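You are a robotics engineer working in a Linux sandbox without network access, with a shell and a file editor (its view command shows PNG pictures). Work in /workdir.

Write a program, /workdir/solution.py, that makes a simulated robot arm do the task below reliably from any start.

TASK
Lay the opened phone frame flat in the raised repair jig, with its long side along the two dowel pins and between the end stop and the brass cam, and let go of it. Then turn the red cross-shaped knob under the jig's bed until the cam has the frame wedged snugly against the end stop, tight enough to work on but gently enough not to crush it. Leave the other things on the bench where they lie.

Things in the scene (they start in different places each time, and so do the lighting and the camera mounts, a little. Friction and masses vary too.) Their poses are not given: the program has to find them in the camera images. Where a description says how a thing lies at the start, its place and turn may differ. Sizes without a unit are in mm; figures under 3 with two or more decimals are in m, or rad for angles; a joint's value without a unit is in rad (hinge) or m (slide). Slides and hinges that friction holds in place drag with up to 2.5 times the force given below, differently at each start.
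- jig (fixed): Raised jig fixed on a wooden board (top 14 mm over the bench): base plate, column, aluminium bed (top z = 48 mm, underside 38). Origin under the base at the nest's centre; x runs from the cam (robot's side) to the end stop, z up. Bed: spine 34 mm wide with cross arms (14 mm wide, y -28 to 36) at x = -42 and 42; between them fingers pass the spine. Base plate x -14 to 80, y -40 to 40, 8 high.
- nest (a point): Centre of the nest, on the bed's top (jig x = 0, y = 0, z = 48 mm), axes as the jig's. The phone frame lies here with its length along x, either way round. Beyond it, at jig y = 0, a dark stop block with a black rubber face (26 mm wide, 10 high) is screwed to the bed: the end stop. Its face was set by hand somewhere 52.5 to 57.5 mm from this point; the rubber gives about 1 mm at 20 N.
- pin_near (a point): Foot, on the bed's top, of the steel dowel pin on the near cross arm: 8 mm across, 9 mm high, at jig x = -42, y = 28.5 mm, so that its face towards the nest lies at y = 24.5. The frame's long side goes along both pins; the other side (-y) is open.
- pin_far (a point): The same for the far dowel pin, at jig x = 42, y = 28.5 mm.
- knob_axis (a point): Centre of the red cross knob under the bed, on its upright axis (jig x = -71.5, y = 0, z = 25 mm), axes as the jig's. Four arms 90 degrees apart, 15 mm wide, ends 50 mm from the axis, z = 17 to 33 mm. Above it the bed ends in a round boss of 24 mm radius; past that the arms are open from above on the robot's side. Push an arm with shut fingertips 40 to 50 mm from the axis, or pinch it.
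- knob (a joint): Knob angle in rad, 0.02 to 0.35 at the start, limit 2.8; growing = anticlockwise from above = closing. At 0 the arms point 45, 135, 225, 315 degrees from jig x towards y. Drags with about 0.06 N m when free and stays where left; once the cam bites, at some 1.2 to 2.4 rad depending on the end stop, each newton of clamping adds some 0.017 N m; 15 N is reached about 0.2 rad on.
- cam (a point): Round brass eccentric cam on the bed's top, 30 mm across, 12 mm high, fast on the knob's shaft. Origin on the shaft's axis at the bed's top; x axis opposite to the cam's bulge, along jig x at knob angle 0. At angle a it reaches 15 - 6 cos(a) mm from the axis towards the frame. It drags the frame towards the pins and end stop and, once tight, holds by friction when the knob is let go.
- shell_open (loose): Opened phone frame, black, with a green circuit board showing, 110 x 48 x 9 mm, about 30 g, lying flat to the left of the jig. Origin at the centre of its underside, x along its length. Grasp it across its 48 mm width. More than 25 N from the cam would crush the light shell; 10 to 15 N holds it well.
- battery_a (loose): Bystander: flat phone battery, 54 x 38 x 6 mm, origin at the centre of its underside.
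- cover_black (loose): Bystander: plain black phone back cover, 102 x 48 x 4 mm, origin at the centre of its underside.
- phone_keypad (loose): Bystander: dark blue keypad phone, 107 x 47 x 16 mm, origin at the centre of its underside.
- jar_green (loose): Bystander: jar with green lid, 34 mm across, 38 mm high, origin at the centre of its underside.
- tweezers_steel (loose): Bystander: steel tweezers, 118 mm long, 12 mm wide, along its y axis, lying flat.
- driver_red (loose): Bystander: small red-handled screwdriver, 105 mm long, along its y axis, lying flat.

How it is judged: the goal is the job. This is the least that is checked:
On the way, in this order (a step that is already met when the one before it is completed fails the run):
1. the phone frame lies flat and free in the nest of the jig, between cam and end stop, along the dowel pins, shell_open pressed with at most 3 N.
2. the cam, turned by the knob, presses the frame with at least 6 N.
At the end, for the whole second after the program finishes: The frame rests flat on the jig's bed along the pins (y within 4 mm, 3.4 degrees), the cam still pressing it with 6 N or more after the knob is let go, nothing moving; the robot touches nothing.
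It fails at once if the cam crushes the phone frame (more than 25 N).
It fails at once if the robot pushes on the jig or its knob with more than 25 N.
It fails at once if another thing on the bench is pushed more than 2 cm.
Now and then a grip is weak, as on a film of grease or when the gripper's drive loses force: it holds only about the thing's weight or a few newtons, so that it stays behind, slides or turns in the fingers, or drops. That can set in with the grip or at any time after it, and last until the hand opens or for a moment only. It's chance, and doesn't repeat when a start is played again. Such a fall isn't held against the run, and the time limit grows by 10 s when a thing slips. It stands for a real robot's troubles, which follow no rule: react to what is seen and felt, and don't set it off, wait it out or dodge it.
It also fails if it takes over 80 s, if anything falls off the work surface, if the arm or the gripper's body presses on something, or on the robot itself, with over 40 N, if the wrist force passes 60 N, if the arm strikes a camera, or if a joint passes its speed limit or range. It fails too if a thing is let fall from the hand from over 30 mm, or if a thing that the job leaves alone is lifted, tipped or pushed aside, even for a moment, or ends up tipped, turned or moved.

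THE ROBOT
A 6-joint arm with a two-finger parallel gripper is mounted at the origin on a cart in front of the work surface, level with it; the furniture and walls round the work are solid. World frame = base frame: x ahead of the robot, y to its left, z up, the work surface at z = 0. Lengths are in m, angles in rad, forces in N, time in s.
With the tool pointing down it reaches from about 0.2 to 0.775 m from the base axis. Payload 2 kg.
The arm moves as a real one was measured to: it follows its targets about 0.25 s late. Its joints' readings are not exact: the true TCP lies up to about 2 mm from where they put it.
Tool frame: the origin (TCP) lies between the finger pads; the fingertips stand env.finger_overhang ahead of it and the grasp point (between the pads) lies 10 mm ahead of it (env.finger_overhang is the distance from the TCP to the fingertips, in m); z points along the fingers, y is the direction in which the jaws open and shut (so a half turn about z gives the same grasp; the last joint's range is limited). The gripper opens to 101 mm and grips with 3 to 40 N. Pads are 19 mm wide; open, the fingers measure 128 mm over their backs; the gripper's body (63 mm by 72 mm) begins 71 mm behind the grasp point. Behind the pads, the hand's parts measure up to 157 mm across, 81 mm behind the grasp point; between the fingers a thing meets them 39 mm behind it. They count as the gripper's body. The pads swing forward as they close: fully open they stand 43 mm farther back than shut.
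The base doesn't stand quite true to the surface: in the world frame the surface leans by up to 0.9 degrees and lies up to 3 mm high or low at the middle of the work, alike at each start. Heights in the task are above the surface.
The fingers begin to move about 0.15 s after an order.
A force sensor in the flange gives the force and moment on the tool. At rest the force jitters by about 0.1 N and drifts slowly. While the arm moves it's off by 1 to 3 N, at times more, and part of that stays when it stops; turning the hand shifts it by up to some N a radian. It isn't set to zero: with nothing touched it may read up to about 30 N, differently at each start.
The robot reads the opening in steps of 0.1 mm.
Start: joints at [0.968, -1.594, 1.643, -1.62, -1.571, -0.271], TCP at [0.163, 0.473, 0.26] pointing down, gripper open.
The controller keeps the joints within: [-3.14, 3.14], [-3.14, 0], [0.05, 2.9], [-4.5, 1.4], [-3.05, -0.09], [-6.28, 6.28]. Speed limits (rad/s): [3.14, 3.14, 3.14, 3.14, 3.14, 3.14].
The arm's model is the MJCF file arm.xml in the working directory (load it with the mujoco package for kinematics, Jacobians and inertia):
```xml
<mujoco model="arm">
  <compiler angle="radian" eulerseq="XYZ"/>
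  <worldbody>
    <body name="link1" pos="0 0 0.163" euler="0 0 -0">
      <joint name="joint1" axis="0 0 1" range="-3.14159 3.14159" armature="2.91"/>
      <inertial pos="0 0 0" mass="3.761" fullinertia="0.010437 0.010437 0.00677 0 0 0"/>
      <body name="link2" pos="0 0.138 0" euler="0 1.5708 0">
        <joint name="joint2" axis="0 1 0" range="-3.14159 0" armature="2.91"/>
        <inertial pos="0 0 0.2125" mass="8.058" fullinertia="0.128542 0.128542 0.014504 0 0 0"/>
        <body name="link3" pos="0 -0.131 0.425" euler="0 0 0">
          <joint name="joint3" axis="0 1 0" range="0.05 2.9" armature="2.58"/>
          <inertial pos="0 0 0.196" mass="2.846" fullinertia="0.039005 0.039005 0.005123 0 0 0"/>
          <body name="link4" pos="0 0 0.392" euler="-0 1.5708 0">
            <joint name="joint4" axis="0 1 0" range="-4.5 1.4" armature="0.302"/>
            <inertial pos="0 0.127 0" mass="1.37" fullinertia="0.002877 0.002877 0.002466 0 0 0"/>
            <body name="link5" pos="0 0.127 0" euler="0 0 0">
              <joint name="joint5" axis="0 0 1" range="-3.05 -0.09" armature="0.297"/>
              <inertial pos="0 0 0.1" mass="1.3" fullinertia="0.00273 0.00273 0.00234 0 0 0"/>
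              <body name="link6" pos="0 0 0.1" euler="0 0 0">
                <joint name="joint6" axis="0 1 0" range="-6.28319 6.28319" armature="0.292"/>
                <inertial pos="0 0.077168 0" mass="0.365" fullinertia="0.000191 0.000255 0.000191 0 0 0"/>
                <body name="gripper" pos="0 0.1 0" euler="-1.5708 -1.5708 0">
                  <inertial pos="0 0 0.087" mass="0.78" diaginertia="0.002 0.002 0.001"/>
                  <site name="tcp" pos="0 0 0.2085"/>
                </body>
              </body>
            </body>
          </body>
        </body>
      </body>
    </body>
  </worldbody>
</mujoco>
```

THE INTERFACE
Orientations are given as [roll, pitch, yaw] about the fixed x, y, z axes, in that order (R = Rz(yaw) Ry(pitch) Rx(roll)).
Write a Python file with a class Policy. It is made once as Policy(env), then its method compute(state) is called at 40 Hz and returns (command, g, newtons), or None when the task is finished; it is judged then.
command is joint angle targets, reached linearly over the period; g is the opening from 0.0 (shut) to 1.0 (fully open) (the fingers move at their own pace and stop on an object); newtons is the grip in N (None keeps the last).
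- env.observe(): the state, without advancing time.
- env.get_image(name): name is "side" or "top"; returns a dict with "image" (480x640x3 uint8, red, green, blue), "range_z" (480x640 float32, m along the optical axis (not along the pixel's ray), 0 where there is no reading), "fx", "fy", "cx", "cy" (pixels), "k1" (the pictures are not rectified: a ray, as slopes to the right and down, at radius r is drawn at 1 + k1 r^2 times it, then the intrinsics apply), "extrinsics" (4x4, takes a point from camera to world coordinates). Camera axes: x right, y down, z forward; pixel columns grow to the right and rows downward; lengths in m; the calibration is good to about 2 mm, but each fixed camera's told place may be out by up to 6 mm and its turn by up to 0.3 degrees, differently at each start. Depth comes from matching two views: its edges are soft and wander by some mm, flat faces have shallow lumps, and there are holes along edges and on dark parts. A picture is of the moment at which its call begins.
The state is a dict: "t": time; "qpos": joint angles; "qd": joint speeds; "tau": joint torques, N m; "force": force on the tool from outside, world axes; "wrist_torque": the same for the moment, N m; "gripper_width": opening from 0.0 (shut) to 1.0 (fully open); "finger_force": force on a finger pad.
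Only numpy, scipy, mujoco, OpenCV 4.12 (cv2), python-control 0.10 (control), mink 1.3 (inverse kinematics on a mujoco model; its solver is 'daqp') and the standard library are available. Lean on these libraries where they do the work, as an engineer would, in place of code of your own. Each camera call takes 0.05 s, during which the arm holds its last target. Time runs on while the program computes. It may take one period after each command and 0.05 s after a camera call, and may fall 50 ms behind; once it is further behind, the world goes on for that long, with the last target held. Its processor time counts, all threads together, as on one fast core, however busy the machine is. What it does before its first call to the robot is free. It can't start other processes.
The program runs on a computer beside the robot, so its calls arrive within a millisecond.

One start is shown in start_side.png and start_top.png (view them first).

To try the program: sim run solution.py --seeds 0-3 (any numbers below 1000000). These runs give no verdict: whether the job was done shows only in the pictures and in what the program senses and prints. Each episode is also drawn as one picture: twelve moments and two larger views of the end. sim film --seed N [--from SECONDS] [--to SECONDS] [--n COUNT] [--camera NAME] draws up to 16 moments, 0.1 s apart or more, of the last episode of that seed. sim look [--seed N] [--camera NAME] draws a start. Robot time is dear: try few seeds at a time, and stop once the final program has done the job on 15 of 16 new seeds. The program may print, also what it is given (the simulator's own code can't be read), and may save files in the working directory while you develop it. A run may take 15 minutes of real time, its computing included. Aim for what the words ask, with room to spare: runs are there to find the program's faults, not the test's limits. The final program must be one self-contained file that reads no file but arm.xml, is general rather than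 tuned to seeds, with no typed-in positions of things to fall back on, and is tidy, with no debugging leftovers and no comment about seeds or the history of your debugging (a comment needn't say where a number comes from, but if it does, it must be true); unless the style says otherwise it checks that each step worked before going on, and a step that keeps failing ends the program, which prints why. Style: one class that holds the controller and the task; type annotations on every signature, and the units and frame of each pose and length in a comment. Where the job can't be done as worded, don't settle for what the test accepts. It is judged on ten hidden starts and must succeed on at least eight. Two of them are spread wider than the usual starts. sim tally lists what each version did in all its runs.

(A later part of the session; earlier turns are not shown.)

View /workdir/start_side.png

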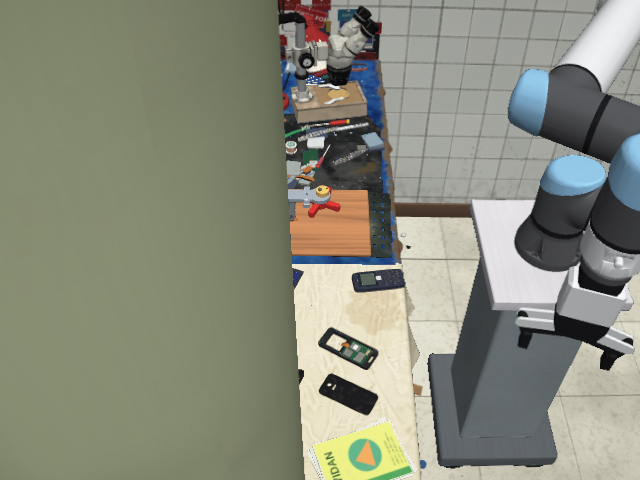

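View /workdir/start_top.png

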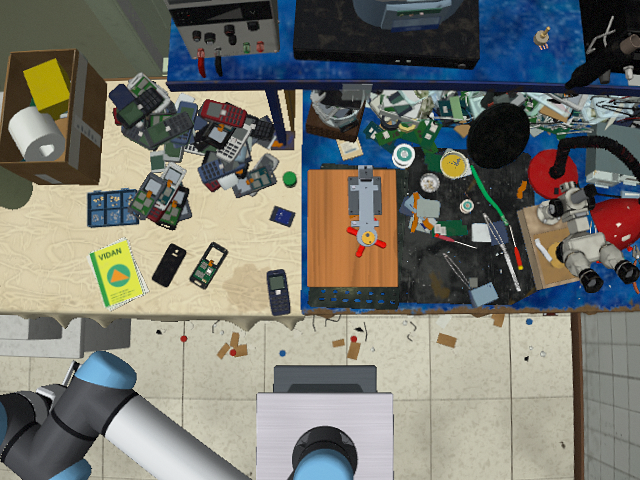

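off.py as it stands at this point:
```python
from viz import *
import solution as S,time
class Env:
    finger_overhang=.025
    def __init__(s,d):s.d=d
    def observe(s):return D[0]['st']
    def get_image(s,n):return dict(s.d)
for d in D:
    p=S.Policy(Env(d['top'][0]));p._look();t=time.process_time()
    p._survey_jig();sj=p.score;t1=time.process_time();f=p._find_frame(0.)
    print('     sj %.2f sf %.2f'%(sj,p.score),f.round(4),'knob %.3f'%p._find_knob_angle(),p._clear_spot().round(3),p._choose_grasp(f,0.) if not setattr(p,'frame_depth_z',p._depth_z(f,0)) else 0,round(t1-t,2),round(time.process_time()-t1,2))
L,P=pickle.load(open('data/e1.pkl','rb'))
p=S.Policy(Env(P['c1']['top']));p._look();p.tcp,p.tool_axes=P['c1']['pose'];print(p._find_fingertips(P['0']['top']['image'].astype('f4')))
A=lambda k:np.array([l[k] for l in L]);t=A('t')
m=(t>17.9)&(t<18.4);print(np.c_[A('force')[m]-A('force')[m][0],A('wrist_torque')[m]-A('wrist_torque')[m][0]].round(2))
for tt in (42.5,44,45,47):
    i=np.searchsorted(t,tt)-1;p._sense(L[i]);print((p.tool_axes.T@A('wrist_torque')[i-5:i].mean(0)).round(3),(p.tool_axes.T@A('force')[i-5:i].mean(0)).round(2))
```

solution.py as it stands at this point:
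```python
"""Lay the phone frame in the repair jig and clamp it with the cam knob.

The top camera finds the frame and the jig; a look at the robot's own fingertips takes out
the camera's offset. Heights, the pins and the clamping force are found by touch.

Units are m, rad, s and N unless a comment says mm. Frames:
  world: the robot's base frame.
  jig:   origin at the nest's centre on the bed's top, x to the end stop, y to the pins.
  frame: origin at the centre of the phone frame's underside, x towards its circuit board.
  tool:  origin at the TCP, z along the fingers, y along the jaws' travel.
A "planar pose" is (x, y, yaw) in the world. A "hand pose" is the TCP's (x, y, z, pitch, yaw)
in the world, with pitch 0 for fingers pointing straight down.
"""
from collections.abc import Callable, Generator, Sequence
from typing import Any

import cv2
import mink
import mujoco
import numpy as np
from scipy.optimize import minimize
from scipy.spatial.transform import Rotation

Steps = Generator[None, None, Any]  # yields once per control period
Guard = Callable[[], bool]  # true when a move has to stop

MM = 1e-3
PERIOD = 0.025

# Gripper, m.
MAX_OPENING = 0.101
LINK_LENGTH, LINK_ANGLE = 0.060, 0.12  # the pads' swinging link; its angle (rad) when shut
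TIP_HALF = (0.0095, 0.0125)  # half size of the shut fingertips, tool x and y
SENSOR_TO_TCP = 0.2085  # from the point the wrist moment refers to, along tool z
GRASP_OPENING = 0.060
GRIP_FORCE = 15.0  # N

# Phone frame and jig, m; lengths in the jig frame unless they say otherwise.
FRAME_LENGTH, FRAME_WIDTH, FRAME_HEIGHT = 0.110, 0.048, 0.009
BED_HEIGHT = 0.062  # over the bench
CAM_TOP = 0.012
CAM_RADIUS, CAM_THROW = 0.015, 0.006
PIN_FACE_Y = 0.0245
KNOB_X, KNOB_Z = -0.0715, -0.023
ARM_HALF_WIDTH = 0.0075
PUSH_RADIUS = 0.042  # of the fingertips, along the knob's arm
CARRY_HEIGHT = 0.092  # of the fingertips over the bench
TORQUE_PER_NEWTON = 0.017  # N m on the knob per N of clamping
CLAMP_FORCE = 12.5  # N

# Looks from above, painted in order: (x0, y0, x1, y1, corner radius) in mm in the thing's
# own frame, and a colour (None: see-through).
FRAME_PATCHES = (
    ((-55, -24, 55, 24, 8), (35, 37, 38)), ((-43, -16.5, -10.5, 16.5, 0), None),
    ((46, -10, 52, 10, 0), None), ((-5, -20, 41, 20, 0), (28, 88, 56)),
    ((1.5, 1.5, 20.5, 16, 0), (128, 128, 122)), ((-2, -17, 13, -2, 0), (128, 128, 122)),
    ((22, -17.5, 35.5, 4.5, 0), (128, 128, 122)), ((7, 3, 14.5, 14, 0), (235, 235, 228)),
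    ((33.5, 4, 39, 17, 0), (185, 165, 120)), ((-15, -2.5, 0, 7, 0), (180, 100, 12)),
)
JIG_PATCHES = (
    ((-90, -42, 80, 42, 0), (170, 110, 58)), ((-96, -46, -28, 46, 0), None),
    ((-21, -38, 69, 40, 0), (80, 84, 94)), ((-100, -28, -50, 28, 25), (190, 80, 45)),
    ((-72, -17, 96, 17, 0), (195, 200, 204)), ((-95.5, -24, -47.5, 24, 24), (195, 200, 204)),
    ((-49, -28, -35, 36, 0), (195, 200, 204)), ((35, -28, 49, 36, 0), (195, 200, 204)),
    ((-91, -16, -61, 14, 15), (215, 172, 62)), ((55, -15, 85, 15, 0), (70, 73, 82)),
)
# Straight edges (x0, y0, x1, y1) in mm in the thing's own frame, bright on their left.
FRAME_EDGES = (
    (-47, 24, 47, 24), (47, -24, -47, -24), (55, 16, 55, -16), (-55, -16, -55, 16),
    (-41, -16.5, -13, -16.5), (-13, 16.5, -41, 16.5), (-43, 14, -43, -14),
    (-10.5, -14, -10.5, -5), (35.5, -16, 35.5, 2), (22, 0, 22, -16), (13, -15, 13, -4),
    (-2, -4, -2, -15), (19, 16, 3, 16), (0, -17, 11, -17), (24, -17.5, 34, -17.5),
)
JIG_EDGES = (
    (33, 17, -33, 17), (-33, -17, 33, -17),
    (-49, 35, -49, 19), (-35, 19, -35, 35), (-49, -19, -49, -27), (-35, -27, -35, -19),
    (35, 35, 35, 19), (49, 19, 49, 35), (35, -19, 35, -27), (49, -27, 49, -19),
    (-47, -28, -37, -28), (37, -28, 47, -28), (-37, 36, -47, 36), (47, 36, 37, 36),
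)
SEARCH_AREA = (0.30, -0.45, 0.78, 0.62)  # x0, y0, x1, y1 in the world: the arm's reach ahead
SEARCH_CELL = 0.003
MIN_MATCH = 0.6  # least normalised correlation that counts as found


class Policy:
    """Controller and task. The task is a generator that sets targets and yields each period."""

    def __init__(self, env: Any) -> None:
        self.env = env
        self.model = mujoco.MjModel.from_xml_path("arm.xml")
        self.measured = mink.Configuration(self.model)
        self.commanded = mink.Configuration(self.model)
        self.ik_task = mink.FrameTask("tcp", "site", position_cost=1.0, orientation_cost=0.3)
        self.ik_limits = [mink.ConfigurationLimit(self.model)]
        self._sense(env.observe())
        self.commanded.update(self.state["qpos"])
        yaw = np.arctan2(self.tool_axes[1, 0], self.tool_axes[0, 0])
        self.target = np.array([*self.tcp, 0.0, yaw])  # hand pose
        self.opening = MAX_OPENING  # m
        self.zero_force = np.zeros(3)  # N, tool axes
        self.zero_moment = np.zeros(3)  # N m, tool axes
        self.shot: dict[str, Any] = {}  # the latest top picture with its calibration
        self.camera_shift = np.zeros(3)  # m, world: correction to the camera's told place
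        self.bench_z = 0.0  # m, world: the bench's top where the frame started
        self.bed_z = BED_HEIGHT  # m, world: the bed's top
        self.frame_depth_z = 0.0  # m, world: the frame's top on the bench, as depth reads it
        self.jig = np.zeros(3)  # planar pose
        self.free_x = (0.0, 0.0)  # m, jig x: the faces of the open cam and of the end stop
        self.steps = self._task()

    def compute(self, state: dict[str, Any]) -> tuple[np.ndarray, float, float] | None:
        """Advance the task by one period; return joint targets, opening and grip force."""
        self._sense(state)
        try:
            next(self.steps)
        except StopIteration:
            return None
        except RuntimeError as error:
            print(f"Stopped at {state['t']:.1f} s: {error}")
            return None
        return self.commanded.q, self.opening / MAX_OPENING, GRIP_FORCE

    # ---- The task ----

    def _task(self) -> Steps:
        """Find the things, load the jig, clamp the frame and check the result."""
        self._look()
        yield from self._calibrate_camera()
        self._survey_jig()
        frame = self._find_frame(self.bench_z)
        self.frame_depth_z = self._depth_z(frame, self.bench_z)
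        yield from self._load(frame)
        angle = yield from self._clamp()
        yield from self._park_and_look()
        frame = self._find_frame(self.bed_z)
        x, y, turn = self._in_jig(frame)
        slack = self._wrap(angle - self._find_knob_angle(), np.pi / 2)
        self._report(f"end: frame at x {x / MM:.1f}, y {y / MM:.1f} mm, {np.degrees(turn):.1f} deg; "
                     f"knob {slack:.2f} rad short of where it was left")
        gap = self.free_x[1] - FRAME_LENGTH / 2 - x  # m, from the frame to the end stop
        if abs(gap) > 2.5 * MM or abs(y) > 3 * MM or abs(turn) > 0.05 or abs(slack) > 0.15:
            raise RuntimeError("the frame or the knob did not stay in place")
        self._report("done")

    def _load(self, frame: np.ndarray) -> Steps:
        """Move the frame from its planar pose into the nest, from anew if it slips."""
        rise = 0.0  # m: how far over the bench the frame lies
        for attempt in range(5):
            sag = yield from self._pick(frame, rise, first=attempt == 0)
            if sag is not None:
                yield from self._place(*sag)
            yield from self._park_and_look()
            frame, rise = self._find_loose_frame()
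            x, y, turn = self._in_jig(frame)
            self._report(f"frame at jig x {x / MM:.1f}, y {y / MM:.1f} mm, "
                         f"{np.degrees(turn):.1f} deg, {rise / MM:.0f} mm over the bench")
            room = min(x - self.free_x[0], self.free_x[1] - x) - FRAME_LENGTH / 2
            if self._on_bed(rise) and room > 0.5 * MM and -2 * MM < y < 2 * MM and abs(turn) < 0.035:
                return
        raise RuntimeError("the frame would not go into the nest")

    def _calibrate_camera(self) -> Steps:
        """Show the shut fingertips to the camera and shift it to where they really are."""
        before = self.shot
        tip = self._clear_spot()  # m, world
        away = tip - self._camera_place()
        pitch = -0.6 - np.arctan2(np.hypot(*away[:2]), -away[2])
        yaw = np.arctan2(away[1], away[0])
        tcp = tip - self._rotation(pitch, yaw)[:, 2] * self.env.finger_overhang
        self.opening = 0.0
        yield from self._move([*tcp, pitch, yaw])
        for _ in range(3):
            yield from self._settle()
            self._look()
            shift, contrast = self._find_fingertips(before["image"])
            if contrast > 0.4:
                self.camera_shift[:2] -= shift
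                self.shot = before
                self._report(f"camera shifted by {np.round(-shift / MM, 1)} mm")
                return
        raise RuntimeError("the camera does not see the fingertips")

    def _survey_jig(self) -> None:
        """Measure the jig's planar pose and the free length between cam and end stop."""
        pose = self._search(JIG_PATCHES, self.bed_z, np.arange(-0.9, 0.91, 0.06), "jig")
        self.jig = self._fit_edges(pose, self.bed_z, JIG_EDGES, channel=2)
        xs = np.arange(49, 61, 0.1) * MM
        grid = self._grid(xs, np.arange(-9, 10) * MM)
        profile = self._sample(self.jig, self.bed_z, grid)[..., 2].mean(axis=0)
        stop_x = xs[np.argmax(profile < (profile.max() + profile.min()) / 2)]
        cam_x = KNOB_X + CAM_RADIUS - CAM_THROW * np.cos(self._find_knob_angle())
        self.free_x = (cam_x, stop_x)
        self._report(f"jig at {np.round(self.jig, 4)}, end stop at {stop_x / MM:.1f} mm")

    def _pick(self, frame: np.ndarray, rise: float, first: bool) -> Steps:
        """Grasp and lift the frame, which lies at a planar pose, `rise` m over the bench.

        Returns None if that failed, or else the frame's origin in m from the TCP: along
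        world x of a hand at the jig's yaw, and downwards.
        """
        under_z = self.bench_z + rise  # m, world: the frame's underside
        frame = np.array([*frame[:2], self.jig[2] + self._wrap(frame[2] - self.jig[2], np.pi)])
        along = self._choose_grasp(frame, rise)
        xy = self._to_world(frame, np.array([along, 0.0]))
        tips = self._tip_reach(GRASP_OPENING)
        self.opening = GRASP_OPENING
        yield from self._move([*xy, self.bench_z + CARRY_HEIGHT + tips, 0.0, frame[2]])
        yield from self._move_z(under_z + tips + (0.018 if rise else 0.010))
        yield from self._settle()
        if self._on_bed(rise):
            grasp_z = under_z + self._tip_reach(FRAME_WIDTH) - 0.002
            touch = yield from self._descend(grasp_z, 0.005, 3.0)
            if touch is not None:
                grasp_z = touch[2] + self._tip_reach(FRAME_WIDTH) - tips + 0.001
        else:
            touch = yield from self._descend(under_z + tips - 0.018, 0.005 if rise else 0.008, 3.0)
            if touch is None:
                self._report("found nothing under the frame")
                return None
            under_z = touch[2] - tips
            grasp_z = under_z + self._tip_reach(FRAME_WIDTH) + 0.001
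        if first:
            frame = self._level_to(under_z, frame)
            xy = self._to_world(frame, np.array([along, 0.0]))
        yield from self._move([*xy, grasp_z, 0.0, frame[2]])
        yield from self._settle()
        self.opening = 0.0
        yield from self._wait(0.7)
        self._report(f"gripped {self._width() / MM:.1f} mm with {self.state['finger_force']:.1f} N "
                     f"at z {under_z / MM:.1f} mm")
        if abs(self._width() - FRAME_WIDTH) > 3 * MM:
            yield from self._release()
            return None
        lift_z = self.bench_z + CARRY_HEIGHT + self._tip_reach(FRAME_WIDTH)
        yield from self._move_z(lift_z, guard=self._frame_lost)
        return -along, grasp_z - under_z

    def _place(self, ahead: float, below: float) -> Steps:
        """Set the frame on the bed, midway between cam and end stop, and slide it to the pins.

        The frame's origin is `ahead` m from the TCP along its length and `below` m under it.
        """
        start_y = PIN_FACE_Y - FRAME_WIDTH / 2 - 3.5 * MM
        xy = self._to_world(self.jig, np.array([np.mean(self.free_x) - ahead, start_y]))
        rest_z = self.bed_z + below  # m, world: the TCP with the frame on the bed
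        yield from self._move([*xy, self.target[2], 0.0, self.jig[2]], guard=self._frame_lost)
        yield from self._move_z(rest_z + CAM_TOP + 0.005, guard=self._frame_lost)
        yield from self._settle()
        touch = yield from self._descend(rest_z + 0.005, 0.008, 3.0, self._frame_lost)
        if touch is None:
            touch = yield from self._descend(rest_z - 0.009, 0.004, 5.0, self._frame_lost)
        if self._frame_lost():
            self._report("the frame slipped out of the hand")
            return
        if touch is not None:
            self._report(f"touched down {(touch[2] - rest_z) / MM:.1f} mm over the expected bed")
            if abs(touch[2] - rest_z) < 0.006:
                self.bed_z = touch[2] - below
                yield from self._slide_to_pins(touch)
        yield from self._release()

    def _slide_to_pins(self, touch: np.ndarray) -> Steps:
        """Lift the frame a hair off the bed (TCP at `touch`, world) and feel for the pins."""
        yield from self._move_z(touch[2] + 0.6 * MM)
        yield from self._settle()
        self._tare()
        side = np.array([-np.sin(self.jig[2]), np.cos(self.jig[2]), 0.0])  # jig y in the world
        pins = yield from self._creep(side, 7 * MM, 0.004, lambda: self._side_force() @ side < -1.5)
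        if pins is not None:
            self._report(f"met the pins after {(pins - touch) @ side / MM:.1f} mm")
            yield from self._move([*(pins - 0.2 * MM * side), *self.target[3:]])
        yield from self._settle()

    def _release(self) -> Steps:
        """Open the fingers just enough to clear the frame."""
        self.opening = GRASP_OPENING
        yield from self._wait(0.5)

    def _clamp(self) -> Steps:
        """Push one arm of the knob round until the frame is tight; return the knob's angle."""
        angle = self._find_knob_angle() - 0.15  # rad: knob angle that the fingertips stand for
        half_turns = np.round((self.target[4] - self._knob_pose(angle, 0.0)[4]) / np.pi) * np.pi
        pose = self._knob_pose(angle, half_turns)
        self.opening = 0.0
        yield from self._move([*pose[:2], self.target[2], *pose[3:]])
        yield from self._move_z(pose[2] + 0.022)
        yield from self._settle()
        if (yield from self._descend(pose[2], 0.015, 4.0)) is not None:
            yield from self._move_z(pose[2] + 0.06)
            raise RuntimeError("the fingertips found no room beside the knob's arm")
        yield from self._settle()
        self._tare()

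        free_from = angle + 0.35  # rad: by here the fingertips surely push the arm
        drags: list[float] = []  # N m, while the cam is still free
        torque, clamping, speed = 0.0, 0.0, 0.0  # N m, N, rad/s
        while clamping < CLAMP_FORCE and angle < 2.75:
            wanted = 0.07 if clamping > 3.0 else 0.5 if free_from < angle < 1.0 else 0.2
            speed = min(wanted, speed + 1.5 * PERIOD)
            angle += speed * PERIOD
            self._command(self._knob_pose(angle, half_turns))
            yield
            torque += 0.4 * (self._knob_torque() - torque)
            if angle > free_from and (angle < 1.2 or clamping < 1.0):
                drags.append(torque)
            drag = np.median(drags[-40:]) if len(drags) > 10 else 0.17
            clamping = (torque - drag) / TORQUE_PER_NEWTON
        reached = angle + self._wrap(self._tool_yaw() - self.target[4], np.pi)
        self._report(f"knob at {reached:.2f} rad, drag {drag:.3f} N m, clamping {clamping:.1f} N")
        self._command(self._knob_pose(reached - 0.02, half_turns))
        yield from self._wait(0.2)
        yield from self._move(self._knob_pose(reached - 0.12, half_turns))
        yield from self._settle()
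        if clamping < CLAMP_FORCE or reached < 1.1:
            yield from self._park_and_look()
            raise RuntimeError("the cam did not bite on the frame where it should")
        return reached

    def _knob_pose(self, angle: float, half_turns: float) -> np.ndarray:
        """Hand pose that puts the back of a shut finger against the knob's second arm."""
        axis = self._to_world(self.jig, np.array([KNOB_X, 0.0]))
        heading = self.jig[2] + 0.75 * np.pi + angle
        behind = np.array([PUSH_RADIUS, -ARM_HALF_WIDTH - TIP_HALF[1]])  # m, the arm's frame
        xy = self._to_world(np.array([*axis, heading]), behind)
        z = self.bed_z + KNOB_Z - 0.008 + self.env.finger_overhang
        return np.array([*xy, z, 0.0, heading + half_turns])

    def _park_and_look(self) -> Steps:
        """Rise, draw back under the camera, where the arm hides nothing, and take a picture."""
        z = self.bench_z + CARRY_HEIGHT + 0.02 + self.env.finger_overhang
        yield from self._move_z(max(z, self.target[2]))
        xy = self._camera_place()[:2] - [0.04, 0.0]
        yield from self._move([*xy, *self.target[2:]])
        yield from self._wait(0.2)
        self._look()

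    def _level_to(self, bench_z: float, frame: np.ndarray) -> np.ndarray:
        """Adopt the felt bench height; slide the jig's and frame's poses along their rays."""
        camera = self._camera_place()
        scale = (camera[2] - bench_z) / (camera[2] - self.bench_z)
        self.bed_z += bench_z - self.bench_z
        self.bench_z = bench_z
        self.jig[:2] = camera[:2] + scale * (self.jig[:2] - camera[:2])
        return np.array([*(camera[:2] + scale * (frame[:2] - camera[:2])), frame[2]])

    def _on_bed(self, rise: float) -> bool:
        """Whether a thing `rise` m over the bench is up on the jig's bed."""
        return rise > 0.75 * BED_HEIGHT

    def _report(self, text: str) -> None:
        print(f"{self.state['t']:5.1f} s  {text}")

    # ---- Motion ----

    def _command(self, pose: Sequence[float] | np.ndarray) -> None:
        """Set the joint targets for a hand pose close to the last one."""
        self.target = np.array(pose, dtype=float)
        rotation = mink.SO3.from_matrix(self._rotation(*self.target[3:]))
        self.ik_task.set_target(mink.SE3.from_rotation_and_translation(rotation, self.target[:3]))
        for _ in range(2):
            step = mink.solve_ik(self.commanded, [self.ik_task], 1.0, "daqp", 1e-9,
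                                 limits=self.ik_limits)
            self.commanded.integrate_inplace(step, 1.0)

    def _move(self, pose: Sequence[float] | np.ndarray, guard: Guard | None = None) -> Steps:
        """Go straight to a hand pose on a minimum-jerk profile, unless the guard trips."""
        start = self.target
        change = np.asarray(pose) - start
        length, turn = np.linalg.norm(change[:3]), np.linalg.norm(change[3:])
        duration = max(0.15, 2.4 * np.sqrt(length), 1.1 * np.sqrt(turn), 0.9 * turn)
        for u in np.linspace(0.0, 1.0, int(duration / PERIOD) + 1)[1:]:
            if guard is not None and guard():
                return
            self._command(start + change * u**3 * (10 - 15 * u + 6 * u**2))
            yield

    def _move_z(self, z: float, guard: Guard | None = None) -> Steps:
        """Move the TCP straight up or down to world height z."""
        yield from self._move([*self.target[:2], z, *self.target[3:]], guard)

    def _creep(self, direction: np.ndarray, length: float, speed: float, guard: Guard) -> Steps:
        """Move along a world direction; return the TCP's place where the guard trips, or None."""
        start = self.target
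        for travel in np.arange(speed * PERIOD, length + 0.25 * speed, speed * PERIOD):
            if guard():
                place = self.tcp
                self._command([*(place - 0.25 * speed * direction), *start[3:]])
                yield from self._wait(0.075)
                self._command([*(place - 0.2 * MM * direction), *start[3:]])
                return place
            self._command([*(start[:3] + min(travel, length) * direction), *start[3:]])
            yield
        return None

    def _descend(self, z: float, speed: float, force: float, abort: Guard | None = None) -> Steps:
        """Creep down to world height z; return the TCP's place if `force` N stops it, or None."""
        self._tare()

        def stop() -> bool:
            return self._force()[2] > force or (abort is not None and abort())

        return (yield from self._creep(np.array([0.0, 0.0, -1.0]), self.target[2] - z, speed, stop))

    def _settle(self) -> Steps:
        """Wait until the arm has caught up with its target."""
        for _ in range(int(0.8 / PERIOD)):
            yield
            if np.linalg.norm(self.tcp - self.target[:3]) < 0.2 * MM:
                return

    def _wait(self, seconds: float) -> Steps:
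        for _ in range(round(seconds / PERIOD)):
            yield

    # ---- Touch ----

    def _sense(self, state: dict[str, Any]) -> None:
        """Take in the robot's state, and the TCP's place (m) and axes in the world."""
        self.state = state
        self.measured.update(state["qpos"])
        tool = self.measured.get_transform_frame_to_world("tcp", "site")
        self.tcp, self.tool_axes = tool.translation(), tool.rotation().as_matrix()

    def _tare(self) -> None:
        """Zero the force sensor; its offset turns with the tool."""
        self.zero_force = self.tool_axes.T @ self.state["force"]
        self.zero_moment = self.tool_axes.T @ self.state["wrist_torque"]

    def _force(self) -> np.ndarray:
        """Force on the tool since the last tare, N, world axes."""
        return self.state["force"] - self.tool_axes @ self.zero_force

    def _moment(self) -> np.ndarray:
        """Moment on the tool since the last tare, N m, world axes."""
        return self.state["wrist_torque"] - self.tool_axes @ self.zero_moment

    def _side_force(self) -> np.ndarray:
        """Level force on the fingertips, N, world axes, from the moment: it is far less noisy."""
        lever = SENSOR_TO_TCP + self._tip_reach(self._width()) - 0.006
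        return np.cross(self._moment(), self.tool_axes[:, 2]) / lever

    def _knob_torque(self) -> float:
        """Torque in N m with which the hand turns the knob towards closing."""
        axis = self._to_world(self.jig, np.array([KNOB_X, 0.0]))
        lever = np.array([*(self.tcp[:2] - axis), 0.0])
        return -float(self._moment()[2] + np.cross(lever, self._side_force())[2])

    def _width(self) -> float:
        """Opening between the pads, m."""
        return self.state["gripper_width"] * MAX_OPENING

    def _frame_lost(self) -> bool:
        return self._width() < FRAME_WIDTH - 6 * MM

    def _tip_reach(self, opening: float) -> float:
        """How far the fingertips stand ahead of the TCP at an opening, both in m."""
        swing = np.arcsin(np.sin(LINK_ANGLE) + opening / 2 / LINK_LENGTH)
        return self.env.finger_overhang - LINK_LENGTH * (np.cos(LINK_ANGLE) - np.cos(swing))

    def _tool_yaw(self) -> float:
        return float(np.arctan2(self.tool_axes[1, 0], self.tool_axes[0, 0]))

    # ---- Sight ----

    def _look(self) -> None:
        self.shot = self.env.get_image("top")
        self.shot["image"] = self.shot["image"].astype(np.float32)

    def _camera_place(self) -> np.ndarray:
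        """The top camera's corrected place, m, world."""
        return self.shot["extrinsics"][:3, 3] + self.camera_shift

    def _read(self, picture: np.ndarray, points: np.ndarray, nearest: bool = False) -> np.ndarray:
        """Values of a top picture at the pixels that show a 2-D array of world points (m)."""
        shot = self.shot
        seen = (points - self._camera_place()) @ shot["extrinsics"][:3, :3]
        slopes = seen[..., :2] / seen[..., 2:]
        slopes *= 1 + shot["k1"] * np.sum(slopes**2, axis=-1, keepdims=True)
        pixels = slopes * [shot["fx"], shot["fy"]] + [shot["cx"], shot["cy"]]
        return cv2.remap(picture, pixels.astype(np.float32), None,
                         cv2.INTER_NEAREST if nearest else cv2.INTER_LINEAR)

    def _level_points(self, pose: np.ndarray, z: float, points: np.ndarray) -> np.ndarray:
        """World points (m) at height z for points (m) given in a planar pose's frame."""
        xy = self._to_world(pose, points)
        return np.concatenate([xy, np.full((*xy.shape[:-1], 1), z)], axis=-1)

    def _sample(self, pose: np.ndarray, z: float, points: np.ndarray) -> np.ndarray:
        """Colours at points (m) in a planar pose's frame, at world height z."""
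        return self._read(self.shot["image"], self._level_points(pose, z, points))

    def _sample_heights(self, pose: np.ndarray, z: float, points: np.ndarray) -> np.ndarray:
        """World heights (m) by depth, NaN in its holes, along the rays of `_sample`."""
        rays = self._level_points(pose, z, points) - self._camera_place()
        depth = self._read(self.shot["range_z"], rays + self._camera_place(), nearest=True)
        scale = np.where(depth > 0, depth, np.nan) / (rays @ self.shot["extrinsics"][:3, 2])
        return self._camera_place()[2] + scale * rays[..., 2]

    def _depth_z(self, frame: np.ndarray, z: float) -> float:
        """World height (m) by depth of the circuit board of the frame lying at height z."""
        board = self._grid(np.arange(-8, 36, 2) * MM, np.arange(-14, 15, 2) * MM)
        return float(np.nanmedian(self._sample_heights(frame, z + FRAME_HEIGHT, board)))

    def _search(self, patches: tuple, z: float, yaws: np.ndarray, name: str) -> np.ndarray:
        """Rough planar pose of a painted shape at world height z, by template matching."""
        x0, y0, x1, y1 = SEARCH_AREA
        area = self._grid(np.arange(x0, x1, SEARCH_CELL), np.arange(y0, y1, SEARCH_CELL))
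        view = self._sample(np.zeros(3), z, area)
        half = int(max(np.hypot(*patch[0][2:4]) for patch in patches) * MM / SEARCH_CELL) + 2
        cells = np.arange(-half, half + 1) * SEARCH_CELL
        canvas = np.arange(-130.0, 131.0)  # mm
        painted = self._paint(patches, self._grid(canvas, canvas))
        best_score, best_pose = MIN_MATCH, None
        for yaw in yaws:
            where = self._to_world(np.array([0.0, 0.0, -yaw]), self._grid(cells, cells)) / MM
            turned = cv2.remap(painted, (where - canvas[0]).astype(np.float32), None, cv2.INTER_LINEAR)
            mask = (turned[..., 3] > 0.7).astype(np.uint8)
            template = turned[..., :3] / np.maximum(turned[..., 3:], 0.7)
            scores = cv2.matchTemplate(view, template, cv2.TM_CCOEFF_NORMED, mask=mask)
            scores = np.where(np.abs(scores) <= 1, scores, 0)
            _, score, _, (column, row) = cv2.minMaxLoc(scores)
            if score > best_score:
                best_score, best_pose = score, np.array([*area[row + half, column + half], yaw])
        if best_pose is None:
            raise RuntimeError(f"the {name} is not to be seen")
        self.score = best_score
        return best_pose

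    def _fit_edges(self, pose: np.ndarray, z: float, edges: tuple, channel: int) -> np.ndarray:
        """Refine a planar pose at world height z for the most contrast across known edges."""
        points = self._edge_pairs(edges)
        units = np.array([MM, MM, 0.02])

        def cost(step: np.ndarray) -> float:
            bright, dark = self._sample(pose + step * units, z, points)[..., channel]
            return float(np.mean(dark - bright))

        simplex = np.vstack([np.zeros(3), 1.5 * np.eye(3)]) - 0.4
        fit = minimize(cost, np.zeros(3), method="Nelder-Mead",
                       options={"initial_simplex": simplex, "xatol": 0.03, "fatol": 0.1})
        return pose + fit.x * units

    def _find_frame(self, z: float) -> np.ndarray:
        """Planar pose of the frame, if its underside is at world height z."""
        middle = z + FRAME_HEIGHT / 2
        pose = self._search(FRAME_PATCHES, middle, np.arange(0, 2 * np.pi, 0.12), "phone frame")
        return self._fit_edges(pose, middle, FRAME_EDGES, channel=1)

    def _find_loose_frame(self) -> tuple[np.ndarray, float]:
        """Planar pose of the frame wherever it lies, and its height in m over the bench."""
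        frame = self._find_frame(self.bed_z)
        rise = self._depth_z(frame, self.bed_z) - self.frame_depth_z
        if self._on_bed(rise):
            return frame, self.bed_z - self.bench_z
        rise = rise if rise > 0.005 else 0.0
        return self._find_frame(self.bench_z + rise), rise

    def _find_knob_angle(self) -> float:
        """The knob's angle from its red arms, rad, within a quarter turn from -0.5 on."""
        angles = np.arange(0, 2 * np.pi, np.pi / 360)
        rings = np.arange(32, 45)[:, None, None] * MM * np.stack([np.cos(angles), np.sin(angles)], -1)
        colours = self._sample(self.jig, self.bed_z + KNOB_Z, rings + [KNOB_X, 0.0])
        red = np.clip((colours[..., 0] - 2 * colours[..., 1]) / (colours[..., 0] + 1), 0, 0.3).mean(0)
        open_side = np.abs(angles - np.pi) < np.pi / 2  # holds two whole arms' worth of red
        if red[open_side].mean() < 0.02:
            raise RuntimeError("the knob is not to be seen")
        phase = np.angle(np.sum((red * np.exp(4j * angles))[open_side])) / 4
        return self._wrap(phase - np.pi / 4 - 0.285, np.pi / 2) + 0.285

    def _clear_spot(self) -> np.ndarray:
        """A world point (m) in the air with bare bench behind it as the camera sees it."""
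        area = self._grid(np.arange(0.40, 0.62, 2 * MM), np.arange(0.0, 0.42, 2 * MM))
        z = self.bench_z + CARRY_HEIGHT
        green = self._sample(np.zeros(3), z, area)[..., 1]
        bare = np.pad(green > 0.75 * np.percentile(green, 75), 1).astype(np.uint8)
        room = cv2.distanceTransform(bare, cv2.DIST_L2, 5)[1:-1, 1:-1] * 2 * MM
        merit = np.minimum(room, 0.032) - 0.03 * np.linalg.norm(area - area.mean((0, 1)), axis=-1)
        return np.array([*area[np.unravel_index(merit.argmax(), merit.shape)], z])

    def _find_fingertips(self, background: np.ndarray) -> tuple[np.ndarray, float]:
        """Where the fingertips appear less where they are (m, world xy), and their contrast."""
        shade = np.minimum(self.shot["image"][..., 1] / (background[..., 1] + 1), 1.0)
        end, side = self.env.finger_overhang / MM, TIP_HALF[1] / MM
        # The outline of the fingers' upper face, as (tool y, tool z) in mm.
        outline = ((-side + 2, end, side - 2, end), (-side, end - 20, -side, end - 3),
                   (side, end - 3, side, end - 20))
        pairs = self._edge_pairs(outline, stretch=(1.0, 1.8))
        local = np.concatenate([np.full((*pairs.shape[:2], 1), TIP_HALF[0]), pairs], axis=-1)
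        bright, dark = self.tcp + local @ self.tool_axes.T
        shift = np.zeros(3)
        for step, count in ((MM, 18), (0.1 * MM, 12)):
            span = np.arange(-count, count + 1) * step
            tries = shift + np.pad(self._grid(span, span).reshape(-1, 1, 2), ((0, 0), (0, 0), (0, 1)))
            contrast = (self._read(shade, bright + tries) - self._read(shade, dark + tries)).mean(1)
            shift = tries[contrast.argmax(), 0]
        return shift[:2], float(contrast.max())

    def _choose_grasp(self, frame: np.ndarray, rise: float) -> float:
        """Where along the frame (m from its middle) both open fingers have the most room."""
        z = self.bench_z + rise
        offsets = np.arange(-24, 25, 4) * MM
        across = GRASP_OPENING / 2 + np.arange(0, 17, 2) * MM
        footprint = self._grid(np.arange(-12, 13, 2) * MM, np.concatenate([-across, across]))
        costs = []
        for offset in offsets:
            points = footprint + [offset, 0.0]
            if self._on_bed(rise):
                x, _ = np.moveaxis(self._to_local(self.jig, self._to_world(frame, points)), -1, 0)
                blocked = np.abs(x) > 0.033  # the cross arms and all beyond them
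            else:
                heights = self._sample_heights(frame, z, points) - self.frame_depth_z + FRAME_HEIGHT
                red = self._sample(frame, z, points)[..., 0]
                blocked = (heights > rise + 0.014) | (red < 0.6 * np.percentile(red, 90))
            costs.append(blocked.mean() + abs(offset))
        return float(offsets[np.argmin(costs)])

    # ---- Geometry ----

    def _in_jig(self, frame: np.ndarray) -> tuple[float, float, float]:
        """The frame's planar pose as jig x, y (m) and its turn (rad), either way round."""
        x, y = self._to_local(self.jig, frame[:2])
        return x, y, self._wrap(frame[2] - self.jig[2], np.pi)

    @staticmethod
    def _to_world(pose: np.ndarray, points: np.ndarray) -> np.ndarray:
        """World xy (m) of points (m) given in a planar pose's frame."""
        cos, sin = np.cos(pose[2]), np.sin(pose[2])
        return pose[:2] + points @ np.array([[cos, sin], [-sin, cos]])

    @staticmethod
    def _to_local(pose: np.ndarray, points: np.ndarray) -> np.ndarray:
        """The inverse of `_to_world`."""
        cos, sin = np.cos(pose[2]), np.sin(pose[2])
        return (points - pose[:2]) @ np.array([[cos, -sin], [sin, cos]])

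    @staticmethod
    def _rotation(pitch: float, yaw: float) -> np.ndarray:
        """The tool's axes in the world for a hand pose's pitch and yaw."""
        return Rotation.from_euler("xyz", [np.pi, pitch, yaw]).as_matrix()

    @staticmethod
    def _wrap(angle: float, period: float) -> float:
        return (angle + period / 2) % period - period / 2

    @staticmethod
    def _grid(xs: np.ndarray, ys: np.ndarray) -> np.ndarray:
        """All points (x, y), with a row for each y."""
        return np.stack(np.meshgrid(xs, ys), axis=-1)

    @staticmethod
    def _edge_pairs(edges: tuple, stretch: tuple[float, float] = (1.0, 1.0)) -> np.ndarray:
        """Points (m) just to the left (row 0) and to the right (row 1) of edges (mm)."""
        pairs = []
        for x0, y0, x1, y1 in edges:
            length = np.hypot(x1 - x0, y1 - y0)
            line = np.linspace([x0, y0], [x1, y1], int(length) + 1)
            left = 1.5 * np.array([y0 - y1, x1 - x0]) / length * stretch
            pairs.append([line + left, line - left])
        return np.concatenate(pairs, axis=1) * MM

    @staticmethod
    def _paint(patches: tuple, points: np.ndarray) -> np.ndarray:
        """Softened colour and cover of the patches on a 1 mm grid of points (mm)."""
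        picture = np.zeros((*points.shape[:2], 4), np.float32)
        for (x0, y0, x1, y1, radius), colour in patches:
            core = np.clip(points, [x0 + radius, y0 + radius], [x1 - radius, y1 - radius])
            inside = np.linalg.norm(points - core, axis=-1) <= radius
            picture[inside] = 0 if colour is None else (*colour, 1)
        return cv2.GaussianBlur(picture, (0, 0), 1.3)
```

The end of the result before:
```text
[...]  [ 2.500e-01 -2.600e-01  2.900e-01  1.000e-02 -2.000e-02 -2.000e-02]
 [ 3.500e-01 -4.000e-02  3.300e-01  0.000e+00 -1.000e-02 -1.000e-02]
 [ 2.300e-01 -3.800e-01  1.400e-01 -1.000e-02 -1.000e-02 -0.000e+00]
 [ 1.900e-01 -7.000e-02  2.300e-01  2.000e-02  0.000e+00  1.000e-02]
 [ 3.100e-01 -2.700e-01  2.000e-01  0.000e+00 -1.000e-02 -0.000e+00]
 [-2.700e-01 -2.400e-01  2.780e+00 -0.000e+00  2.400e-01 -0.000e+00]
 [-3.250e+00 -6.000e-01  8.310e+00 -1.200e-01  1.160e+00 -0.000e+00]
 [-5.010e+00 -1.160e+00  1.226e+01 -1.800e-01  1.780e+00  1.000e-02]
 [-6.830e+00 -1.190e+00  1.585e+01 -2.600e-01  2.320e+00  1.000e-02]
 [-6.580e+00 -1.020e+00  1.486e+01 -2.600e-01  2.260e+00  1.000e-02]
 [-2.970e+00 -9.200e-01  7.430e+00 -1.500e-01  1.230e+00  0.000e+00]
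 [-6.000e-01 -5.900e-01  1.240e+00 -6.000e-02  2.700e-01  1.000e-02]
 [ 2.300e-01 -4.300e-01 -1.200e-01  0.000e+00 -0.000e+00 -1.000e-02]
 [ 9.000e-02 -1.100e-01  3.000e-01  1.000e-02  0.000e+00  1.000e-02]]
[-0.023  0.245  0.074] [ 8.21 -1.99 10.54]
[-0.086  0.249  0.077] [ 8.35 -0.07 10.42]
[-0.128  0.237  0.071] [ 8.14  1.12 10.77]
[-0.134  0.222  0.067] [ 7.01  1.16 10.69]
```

```bash
cd /workdir; cat > ed.py <<'E'
import re
s=open('solution.py').read()
def between(a,b,new):
    global s
    i=s.index(a);j=s.index(b,i);s=s[:i]+new+s[j:]
between('    def _search(','    def _fit_edges','''    def _locate(self, thing: dict[str, Any], z: float) -> np.ndarray:
        """Planar pose of a thing at world height z: try its look round each spot of its colour."""
        x0, y0, x1, y1 = SEARCH_AREA
        area = self._grid(np.arange(x0, x1, SEARCH_CELL), np.arange(y0, y1, SEARCH_CELL))
        view = self._sample(np.zeros(3), z, area)
        tint = np.min(view @ np.transpose(thing["tint"]), axis=-1).astype(np.float32)
        spots = cv2.GaussianBlur(np.clip(tint / 25, 0, 1), (0, 0), 0.012 / SEARCH_CELL)
        peaks = (spots == cv2.dilate(spots, np.ones((15, 15)))) & (spots > 0.1)
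        soft = cv2.GaussianBlur(view, (0, 0), 1.0)

        points, colours = self._paint(thing["patches"], blur=1.2, step=2)
        few_points, soft_colours = self._paint(thing["patches"], blur=2.4, step=5)
        nudges = self._grid(*[np.arange(-9, 10, 3) * MM] * 2).reshape(-1, 2)
        tries = np.array([[*(nudge - self._to_world(np.array([0, 0, yaw]), thing["spot"])), yaw]
                          for yaw in thing["yaws"] for nudge in nudges])
        cells = np.float32([self._to_world(pose, few_points) / SEARCH_CELL for pose in tries])
        best_score, best_pose = MIN_MATCH, None
        for spot in area[peaks]:
            pixels = cells + np.float32((spot - area[0, 0]) / SEARCH_CELL)
            scores = self._correlate(cv2.remap(soft, pixels, None, cv2.INTER_NEAREST), soft_colours)
            pose = self._fit_edges(tries[scores.argmax()] + [*spot, 0.0], z, thing)
            score = self._correlate(self._sample(pose, z, points[None]), colours)[0]
            self.sc.append(round(float(score),2)) #DBG
            if score > best_score:
                best_score, best_pose = score, pose
        if best_pose is None:
            raise RuntimeError(f"the {thing['name']} is not to be seen")
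        return best_pose

''')
between('    def _fit_edges','        units =','''    def _fit_edges(self, pose: np.ndarray, z: float, thing: dict[str, Any]) -> np.ndarray:
        """Refine a planar pose at world height z for the most contrast across a thing's edges."""
        points = self._edge_pairs(thing["edges"])
''')
s=s.replace('[..., channel]','[..., thing["channel"]]')
between('        middle = z + FRAME','    def _find_loose','        return self._locate(FRAME, z + FRAME_HEIGHT / 2)\n\n')
between('        pose = self._search(JIG','        xs = np','        self.jig = self._locate(JIG, self.bed_z)\n')
i=s.index('    def _paint');s=s[:i]+'''    def _paint(patches: tuple, blur: float, step: int) -> tuple[np.ndarray, np.ndarray]:
        """Points (m) `step` mm apart on the patches, and their colours blurred by `blur` mm."""
        points = Policy._grid(np.arange(-100.0, 101.0), np.arange(-50.0, 51.0))  # mm
        picture = np.zeros((*points.shape[:2], 4), np.float32)  # red, green, blue, cover
        for (x0, y0, x1, y1, radius), colour in patches:
            core = np.clip(points, [x0 + radius, y0 + radius], [x1 - radius, y1 - radius])
            inside = np.linalg.norm(points - core, axis=-1) <= radius
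            picture[inside] = 0 if colour is None else (*colour, 1)
        picture = cv2.GaussianBlur(picture, (0, 0), blur)[::step, ::step]
        covered = picture[..., 3] > 0.9
        return points[::step, ::step][covered] * MM, picture[covered, :3] / picture[covered, 3:]

    @staticmethod
    def _correlate(rows: np.ndarray, colours: np.ndarray) -> np.ndarray:
        """Normalised correlation of each row of sampled colours with the expected colours."""
        expected = (colours - colours.mean(axis=0)).ravel()
        sums = np.ones(len(colours), np.float32) @ rows
        flat = rows.reshape(len(rows), -1)
        spread = np.einsum("ij,ij->i", flat, flat) - np.sum(sums**2, axis=1) / len(colours)
        return flat @ expected / (np.linalg.norm(expected) * np.sqrt(np.maximum(spread, 1e3)))
'''
between('# Looks from above','SEARCH_AREA =','''# How the things look from above, with lengths in mm in the thing's own frame.
#   patches: painted in order; (x0, y0, x1, y1, corner radius) and a colour, None if see-through.
#   edges:   (x0, y0, x1, y1), bright on their left in the colour channel `channel`.
#   tint:    weights on red, green and blue that all sum high on the part at `spot` (m).
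ALUMINIUM, SHIELD = (195, 200, 204), (128, 128, 122)
FRAME = {
    "name": "phone frame",
    "patches": (
        ((-55, -24, 55, 24, 8), (35, 37, 38)), ((-43, -16.5, -10.5, 16.5, 0), None),
        ((46, -10, 52, 10, 0), None), ((-5, -20, 41, 20, 0), (28, 88, 56)),
        ((1.5, 1.5, 20.5, 16, 0), SHIELD), ((-2, -17, 13, -2, 0), SHIELD),
        ((22, -17.5, 35.5, 4.5, 0), SHIELD), ((7, 3, 14.5, 14, 0), (235, 235, 228)),
        ((33.5, 4, 39, 17, 0), (185, 165, 120)), ((-15, -2.5, 0, 7, 0), (180, 100, 12)),
    ),
    "edges": (
        (-47, 24, 47, 24), (47, -24, -47, -24), (55, 16, 55, -16), (-55, -16, -55, 16),
        (-41, -16.5, -13, -16.5), (-13, 16.5, -41, 16.5), (-43, 14, -43, -14),
        (-10.5, -14, -10.5, -5), (35.5, -16, 35.5, 2), (22, 0, 22, -16), (13, -15, 13, -4),
        (-2, -4, -2, -15), (19, 16, 3, 16), (0, -17, 11, -17), (24, -17.5, 34, -17.5),
    ),
    "channel": 1,
    "tint": ((-1, 1, 0), (0, 1, -1)),  # the circuit board's green
    "spot": np.array([0.019, 0.0]),
    "yaws": np.arange(0.0, 2 * np.pi, 0.12),
}
JIG = {
    "name": "jig",
    "patches": (
        ((-28, -46, 80, 46, 0), (170, 110, 58)), ((-21, -38, 69, 40, 0), (80, 84, 94)),
        ((-100, -28, -50, 28, 25), (190, 80, 45)), ((-72, -17, 96, 17, 0), ALUMINIUM),
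        ((-95.5, -24, -47.5, 24, 24), ALUMINIUM), ((-49, -28, -35, 36, 0), ALUMINIUM),
        ((35, -28, 49, 36, 0), ALUMINIUM), ((-91, -16, -61, 14, 15), (215, 172, 62)),
        ((55, -15, 85, 15, 0), (70, 73, 82)),
    ),
    "edges": (
        (33, 17, -33, 17), (-33, -17, 33, -17),
        (-49, 35, -49, 19), (-35, 19, -35, 35), (-49, -19, -49, -27), (-35, -27, -35, -19),
        (35, 35, 35, 19), (49, 19, 49, 35), (35, -19, 35, -27), (49, -27, 49, -19),
        (-47, -28, -37, -28), (37, -28, 47, -28), (-37, 36, -47, 36), (47, 36, 37, 36),
    ),
    "channel": 2,
    "tint": ((-0.6, 1.6, -1.3), (1, -1, 0)),  # the cam's brass
    "spot": np.array([-0.076, -0.001]),
    "yaws": np.arange(-1.0, 1.01, 0.05),
}
''')
s=s.replace('SEARCH_CELL = 0.003','SEARCH_CELL = 0.002').replace('SENSOR_TO_TCP = 0.2085','SENSOR_TO_TCP = 0.3085').replace('MIN_MATCH = 0.6','MIN_MATCH = 0.7')
s=s.replace("        self.steps = self._task()","        self.sc=[] #DBG\n        self.steps = self._task()")
open('solution.py','w').write(s)
E
python ed.py; sed -i 's/sj=p.score/sj=sorted(p.sc)[::-1];p.sc=[]/; s/.     sj %.2f sf %.2f.%(sj,p.score)/"    ",len(sj),sj[:2],len(p.sc),sorted(p.sc)[::-1][:3]/; /^A=lambda/,$d' off.py; OMP_NUM_THREADS=1 python off.py
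```

```text
  0.0 s  jig at [ 0.5087 -0.0629 -0.197 ], end stop at 57.2 mm
     14 [0.9, 0.46] 28 [0.94, 0.55, 0.5] [0.5136 0.2385 2.8212] knob 0.264 [0.496 0.168 0.092] 0.0 1.05 0.69
  0.0 s  jig at [ 0.5514 -0.1084  0.179 ], end stop at 54.4 mm
     19 [0.88, 0.46] 39 [0.94, 0.55, 0.52] [0.5093 0.1558 1.1881] knob 0.164 [0.516 0.23  0.092] 0.016 1.09 0.88
  0.0 s  jig at [ 0.5602 -0.0415 -0.1606], end stop at 56.4 mm
     24 [0.91, 0.45] 31 [0.92, 0.56, 0.48] [0.5219 0.2384 3.1434] knob 0.032 [0.508 0.17  0.092] -0.004 1.35 0.58
  0.0 s  jig at [ 0.5868 -0.0574  0.0344], end stop at 53.4 mm
     12 [0.93, 0.47] 29 [0.94, 0.52, 0.52] [0.5493 0.1565 4.8251] knob 0.078 [0.516 0.23  0.092] 0.0 0.74 0.91
  0.0 s  jig at [ 0.5475 -0.0958 -0.1714], end stop at 55.9 mm
     14 [0.94, 0.46] 27 [0.93, 0.58, 0.5] [0.4594 0.2567 4.3187] knob 0.080 [0.508 0.21  0.092] 0.0 0.82 0.67
  0.0 s  jig at [ 0.5132 -0.0712 -0.0888], end stop at 53.1 mm
     14 [0.94, 0.47] 23 [0.94, 0.57, 0.51] [0.5117 0.2761 4.99  ] knob 0.033 [0.516 0.178 0.092] 0.0 1.07 0.59
  0.0 s  jig at [ 0.5805 -0.0189  0.1086], end stop at 56.8 mm
     21 [0.93, 0.45] 26 [0.96, 0.52, 0.51] [0.5183 0.2536 5.6786] knob 0.328 [0.49  0.18  0.092] 0.0 0.79 0.61
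  0.0 s  jig at [ 0.5552 -0.0749 -0.0516], end stop at 57.9 mm
     7 [0.92, 0.45] 22 [0.94, 0.55, 0.49] [0.4695 0.1898 6.1035] knob 0.147 [0.51  0.224 0.092] 0.0 0.49 0.62
  0.0 s  jig at [ 0.4974 -0.0491 -0.1054], end stop at 54.6 mm
     14 [0.94, 0.45] 28 [0.93, 0.52, 0.49] [0.5247 0.2403 1.632 ] knob 0.294 [0.458 0.208 0.092] 0.0 0.57 0.71
  0.0 s  jig at [ 0.4877 -0.0765  0.1181], end stop at 57.2 mm
     14 [0.92, 0.46] 30 [0.93, 0.62, 0.55] [0.4113 0.2737 4.8692] knob 0.143 [0.5   0.2   0.092] 0.0 0.9 0.56
  0.0 s  jig at [ 0.5176 -0.0453 -0.1383], end stop at 55.2 mm
     11 [0.92, 0.46] 24 [0.93, 0.55, 0.54] [0.4971 0.2313 0.2139] knob 0.292 [0.56  0.184 0.092] -0.004 0.84 0.72
  0.0 s  jig at [ 0.5328 -0.0198 -0.1847], end stop at 53.5 mm
     19 [0.88, 0.4] 29 [0.93, 0.58, 0.58] [0.4638 0.3263 5.8603] knob 0.060 [0.508 0.21  0.092] 0.0 0.78 0.79
(array([0.0051, 0.0008]), 0.6209800243377686)
```

```bash
cd /workdir; cat > ed.py <<'E'
s=open('solution.py').read()
a=s.index("        best_score, best_pose = MIN_MATCH, None\n        for spot");b=s.index("            score = self._correlate(self._sample")
s=s[:a]+'''        rough = []  # (score, planar pose)
        for spot in area[peaks]:
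            pixels = cells + np.float32((spot - area[0, 0]) / SEARCH_CELL)
            scores = self._correlate(cv2.remap(soft, pixels, None, cv2.INTER_NEAREST), soft_colours)
            rough.append((scores.max(), tries[scores.argmax()] + [*spot, 0.0]))
        best_score, best_pose = MIN_MATCH, None
        for _, pose in sorted(rough, key=lambda entry: -entry[0])[:4]:
            pose = self._fit_edges(pose, z, thing)
'''+s[b:]
open('solution.py','w').write(s)
E
python ed.py; OMP_NUM_THREADS=1 python off.py | grep knob
cat > tail.txt <<'E'

import pickle,time
_P=Policy
class Policy(_P):
    def __init__(s,env):
        s.log=[];s.shots=[];super().__init__(env)
    def _look(s):
        super()._look();s.shots.append((s.state['t'],dict(s.shot,image=s.shot['image'].astype('u1')),s.tcp,s.tool_axes))
    def compute(s,st):
        r=super().compute(st)
        g=s.steps;names=[]
        while g is not None and hasattr(g,'gi_code'): names.append(g.gi_code.co_name);g=g.gi_yieldfrom
        s.log.append(dict(st,tcp=s.tcp,R=s.tool_axes,target=s.target,F=s._force(),M=s._moment(),S=s._side_force(),K=s._knob_torque(),where='/'.join(names)))
        if r is None:
            n=f'data/r_{s.jig[0]:.3f}_{s.jig[1]:.3f}.pkl';print(n, sorted(s.sc)[::-1][:6])
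            pickle.dump(dict(log=s.log,shots=s.shots,jig=s.jig,shift=s.camera_shift,bed=s.bed_z,bench=s.bench_z,free=s.free_x),open(n,'wb'))
        return r
E
cat solution.py tail.txt > dev.py; sim run dev.py --seeds 0
```

```text
     4 [0.9, 0.46] 4 [0.94, 0.5, 0.5] [0.5136 0.2385 2.8212] knob 0.264 [0.496 0.168 0.092] 0.0 1.21 0.35
     4 [0.88, 0.46] 4 [0.94, 0.55, 0.52] [0.5093 0.1558 1.1881] knob 0.164 [0.516 0.23  0.092] 0.016 0.77 0.4
     4 [0.91, 0.45] 4 [0.92, 0.56, 0.48] [0.5219 0.2384 3.1434] knob 0.032 [0.508 0.17  0.092] -0.004 0.84 0.34
     4 [0.93, 0.47] 4 [0.94, 0.52, 0.52] [0.5493 0.1565 4.8251] knob 0.078 [0.516 0.23  0.092] 0.0 0.54 0.37
     4 [0.94, 0.46] 4 [0.93, 0.58, 0.5] [0.4594 0.2567 4.3187] knob 0.080 [0.508 0.21  0.092] 0.0 0.75 0.34
     4 [0.94, 0.47] 4 [0.94, 0.57, 0.51] [0.5117 0.2761 4.99  ] knob 0.033 [0.516 0.178 0.092] 0.0 0.55 0.21
     4 [0.93, 0.45] 4 [0.96, 0.51, 0.49] [0.5183 0.2536 5.6786] knob 0.328 [0.49  0.18  0.092] 0.0 0.62 0.31
     4 [0.92, 0.45] 4 [0.94, 0.55, 0.49] [0.4695 0.1898 6.1035] knob 0.147 [0.51  0.224 0.092] 0.0 0.56 0.25
     4 [0.94, 0.45] 4 [0.93, 0.52, 0.39] [0.5247 0.2403 1.632 ] knob 0.294 [0.458 0.208 0.092] 0.0 0.42 0.35
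     4 [0.92, 0.46] 4 [0.93, 0.62, 0.5] [0.4113 0.2737 4.8692] knob 0.143 [0.5   0.2   0.092] 0.0 0.42 0.36
     4 [0.92, 0.46] 4 [0.93, 0.54, 0.5] [0.4971 0.2313 0.2139] knob 0.292 [0.56  0.184 0.092] -0.004 0.45 0.26
     4 [0.88, 0.4] 4 [0.93, 0.58, 0.36] [0.4638 0.3263 5.8603] knob 0.060 [0.508 0.21  0.092] 0.0 0.59 0.31
seed 0: ran (37.92 s, 0.84 s of it while the program computed)
  peaks (forces smoothed over 0.04 s; joint_speed as a share of its limit): {'wrist_N': 14.18, 'joint_speed': 0.61}
  printed:
      2.3 s  camera shifted by [-4.7 -0.3] mm
      2.3 s  jig at [ 0.504  -0.0632 -0.1963], end stop at 57.1 mm
      8.7 s  gripped 47.2 mm with 15.2 N at z -2.6 mm
     14.4 s  touched down 1.6 mm over the expected bed
     15.9 s  met the pins after 3.2 mm
     18.5 s  frame at jig x -3.0, y 0.1 mm, 0.3 deg, 64 mm over the bench
     33.6 s  knob at 2.30 rad, drag 0.118 N m, clamping 12.6 N
     36.4 s  end: frame at x 2.0, y 0.6 mm, -0.1 deg; knob -0.00 rad short of where it was left
     36.4 s  done
    data/r_0.504_-0.063.pkl [0.95, 0.94, 0.94, 0.9, 0.67, 0.67]
seed 0 drawn, picture: /workdir/pics/film_14_0.png
1 run
```

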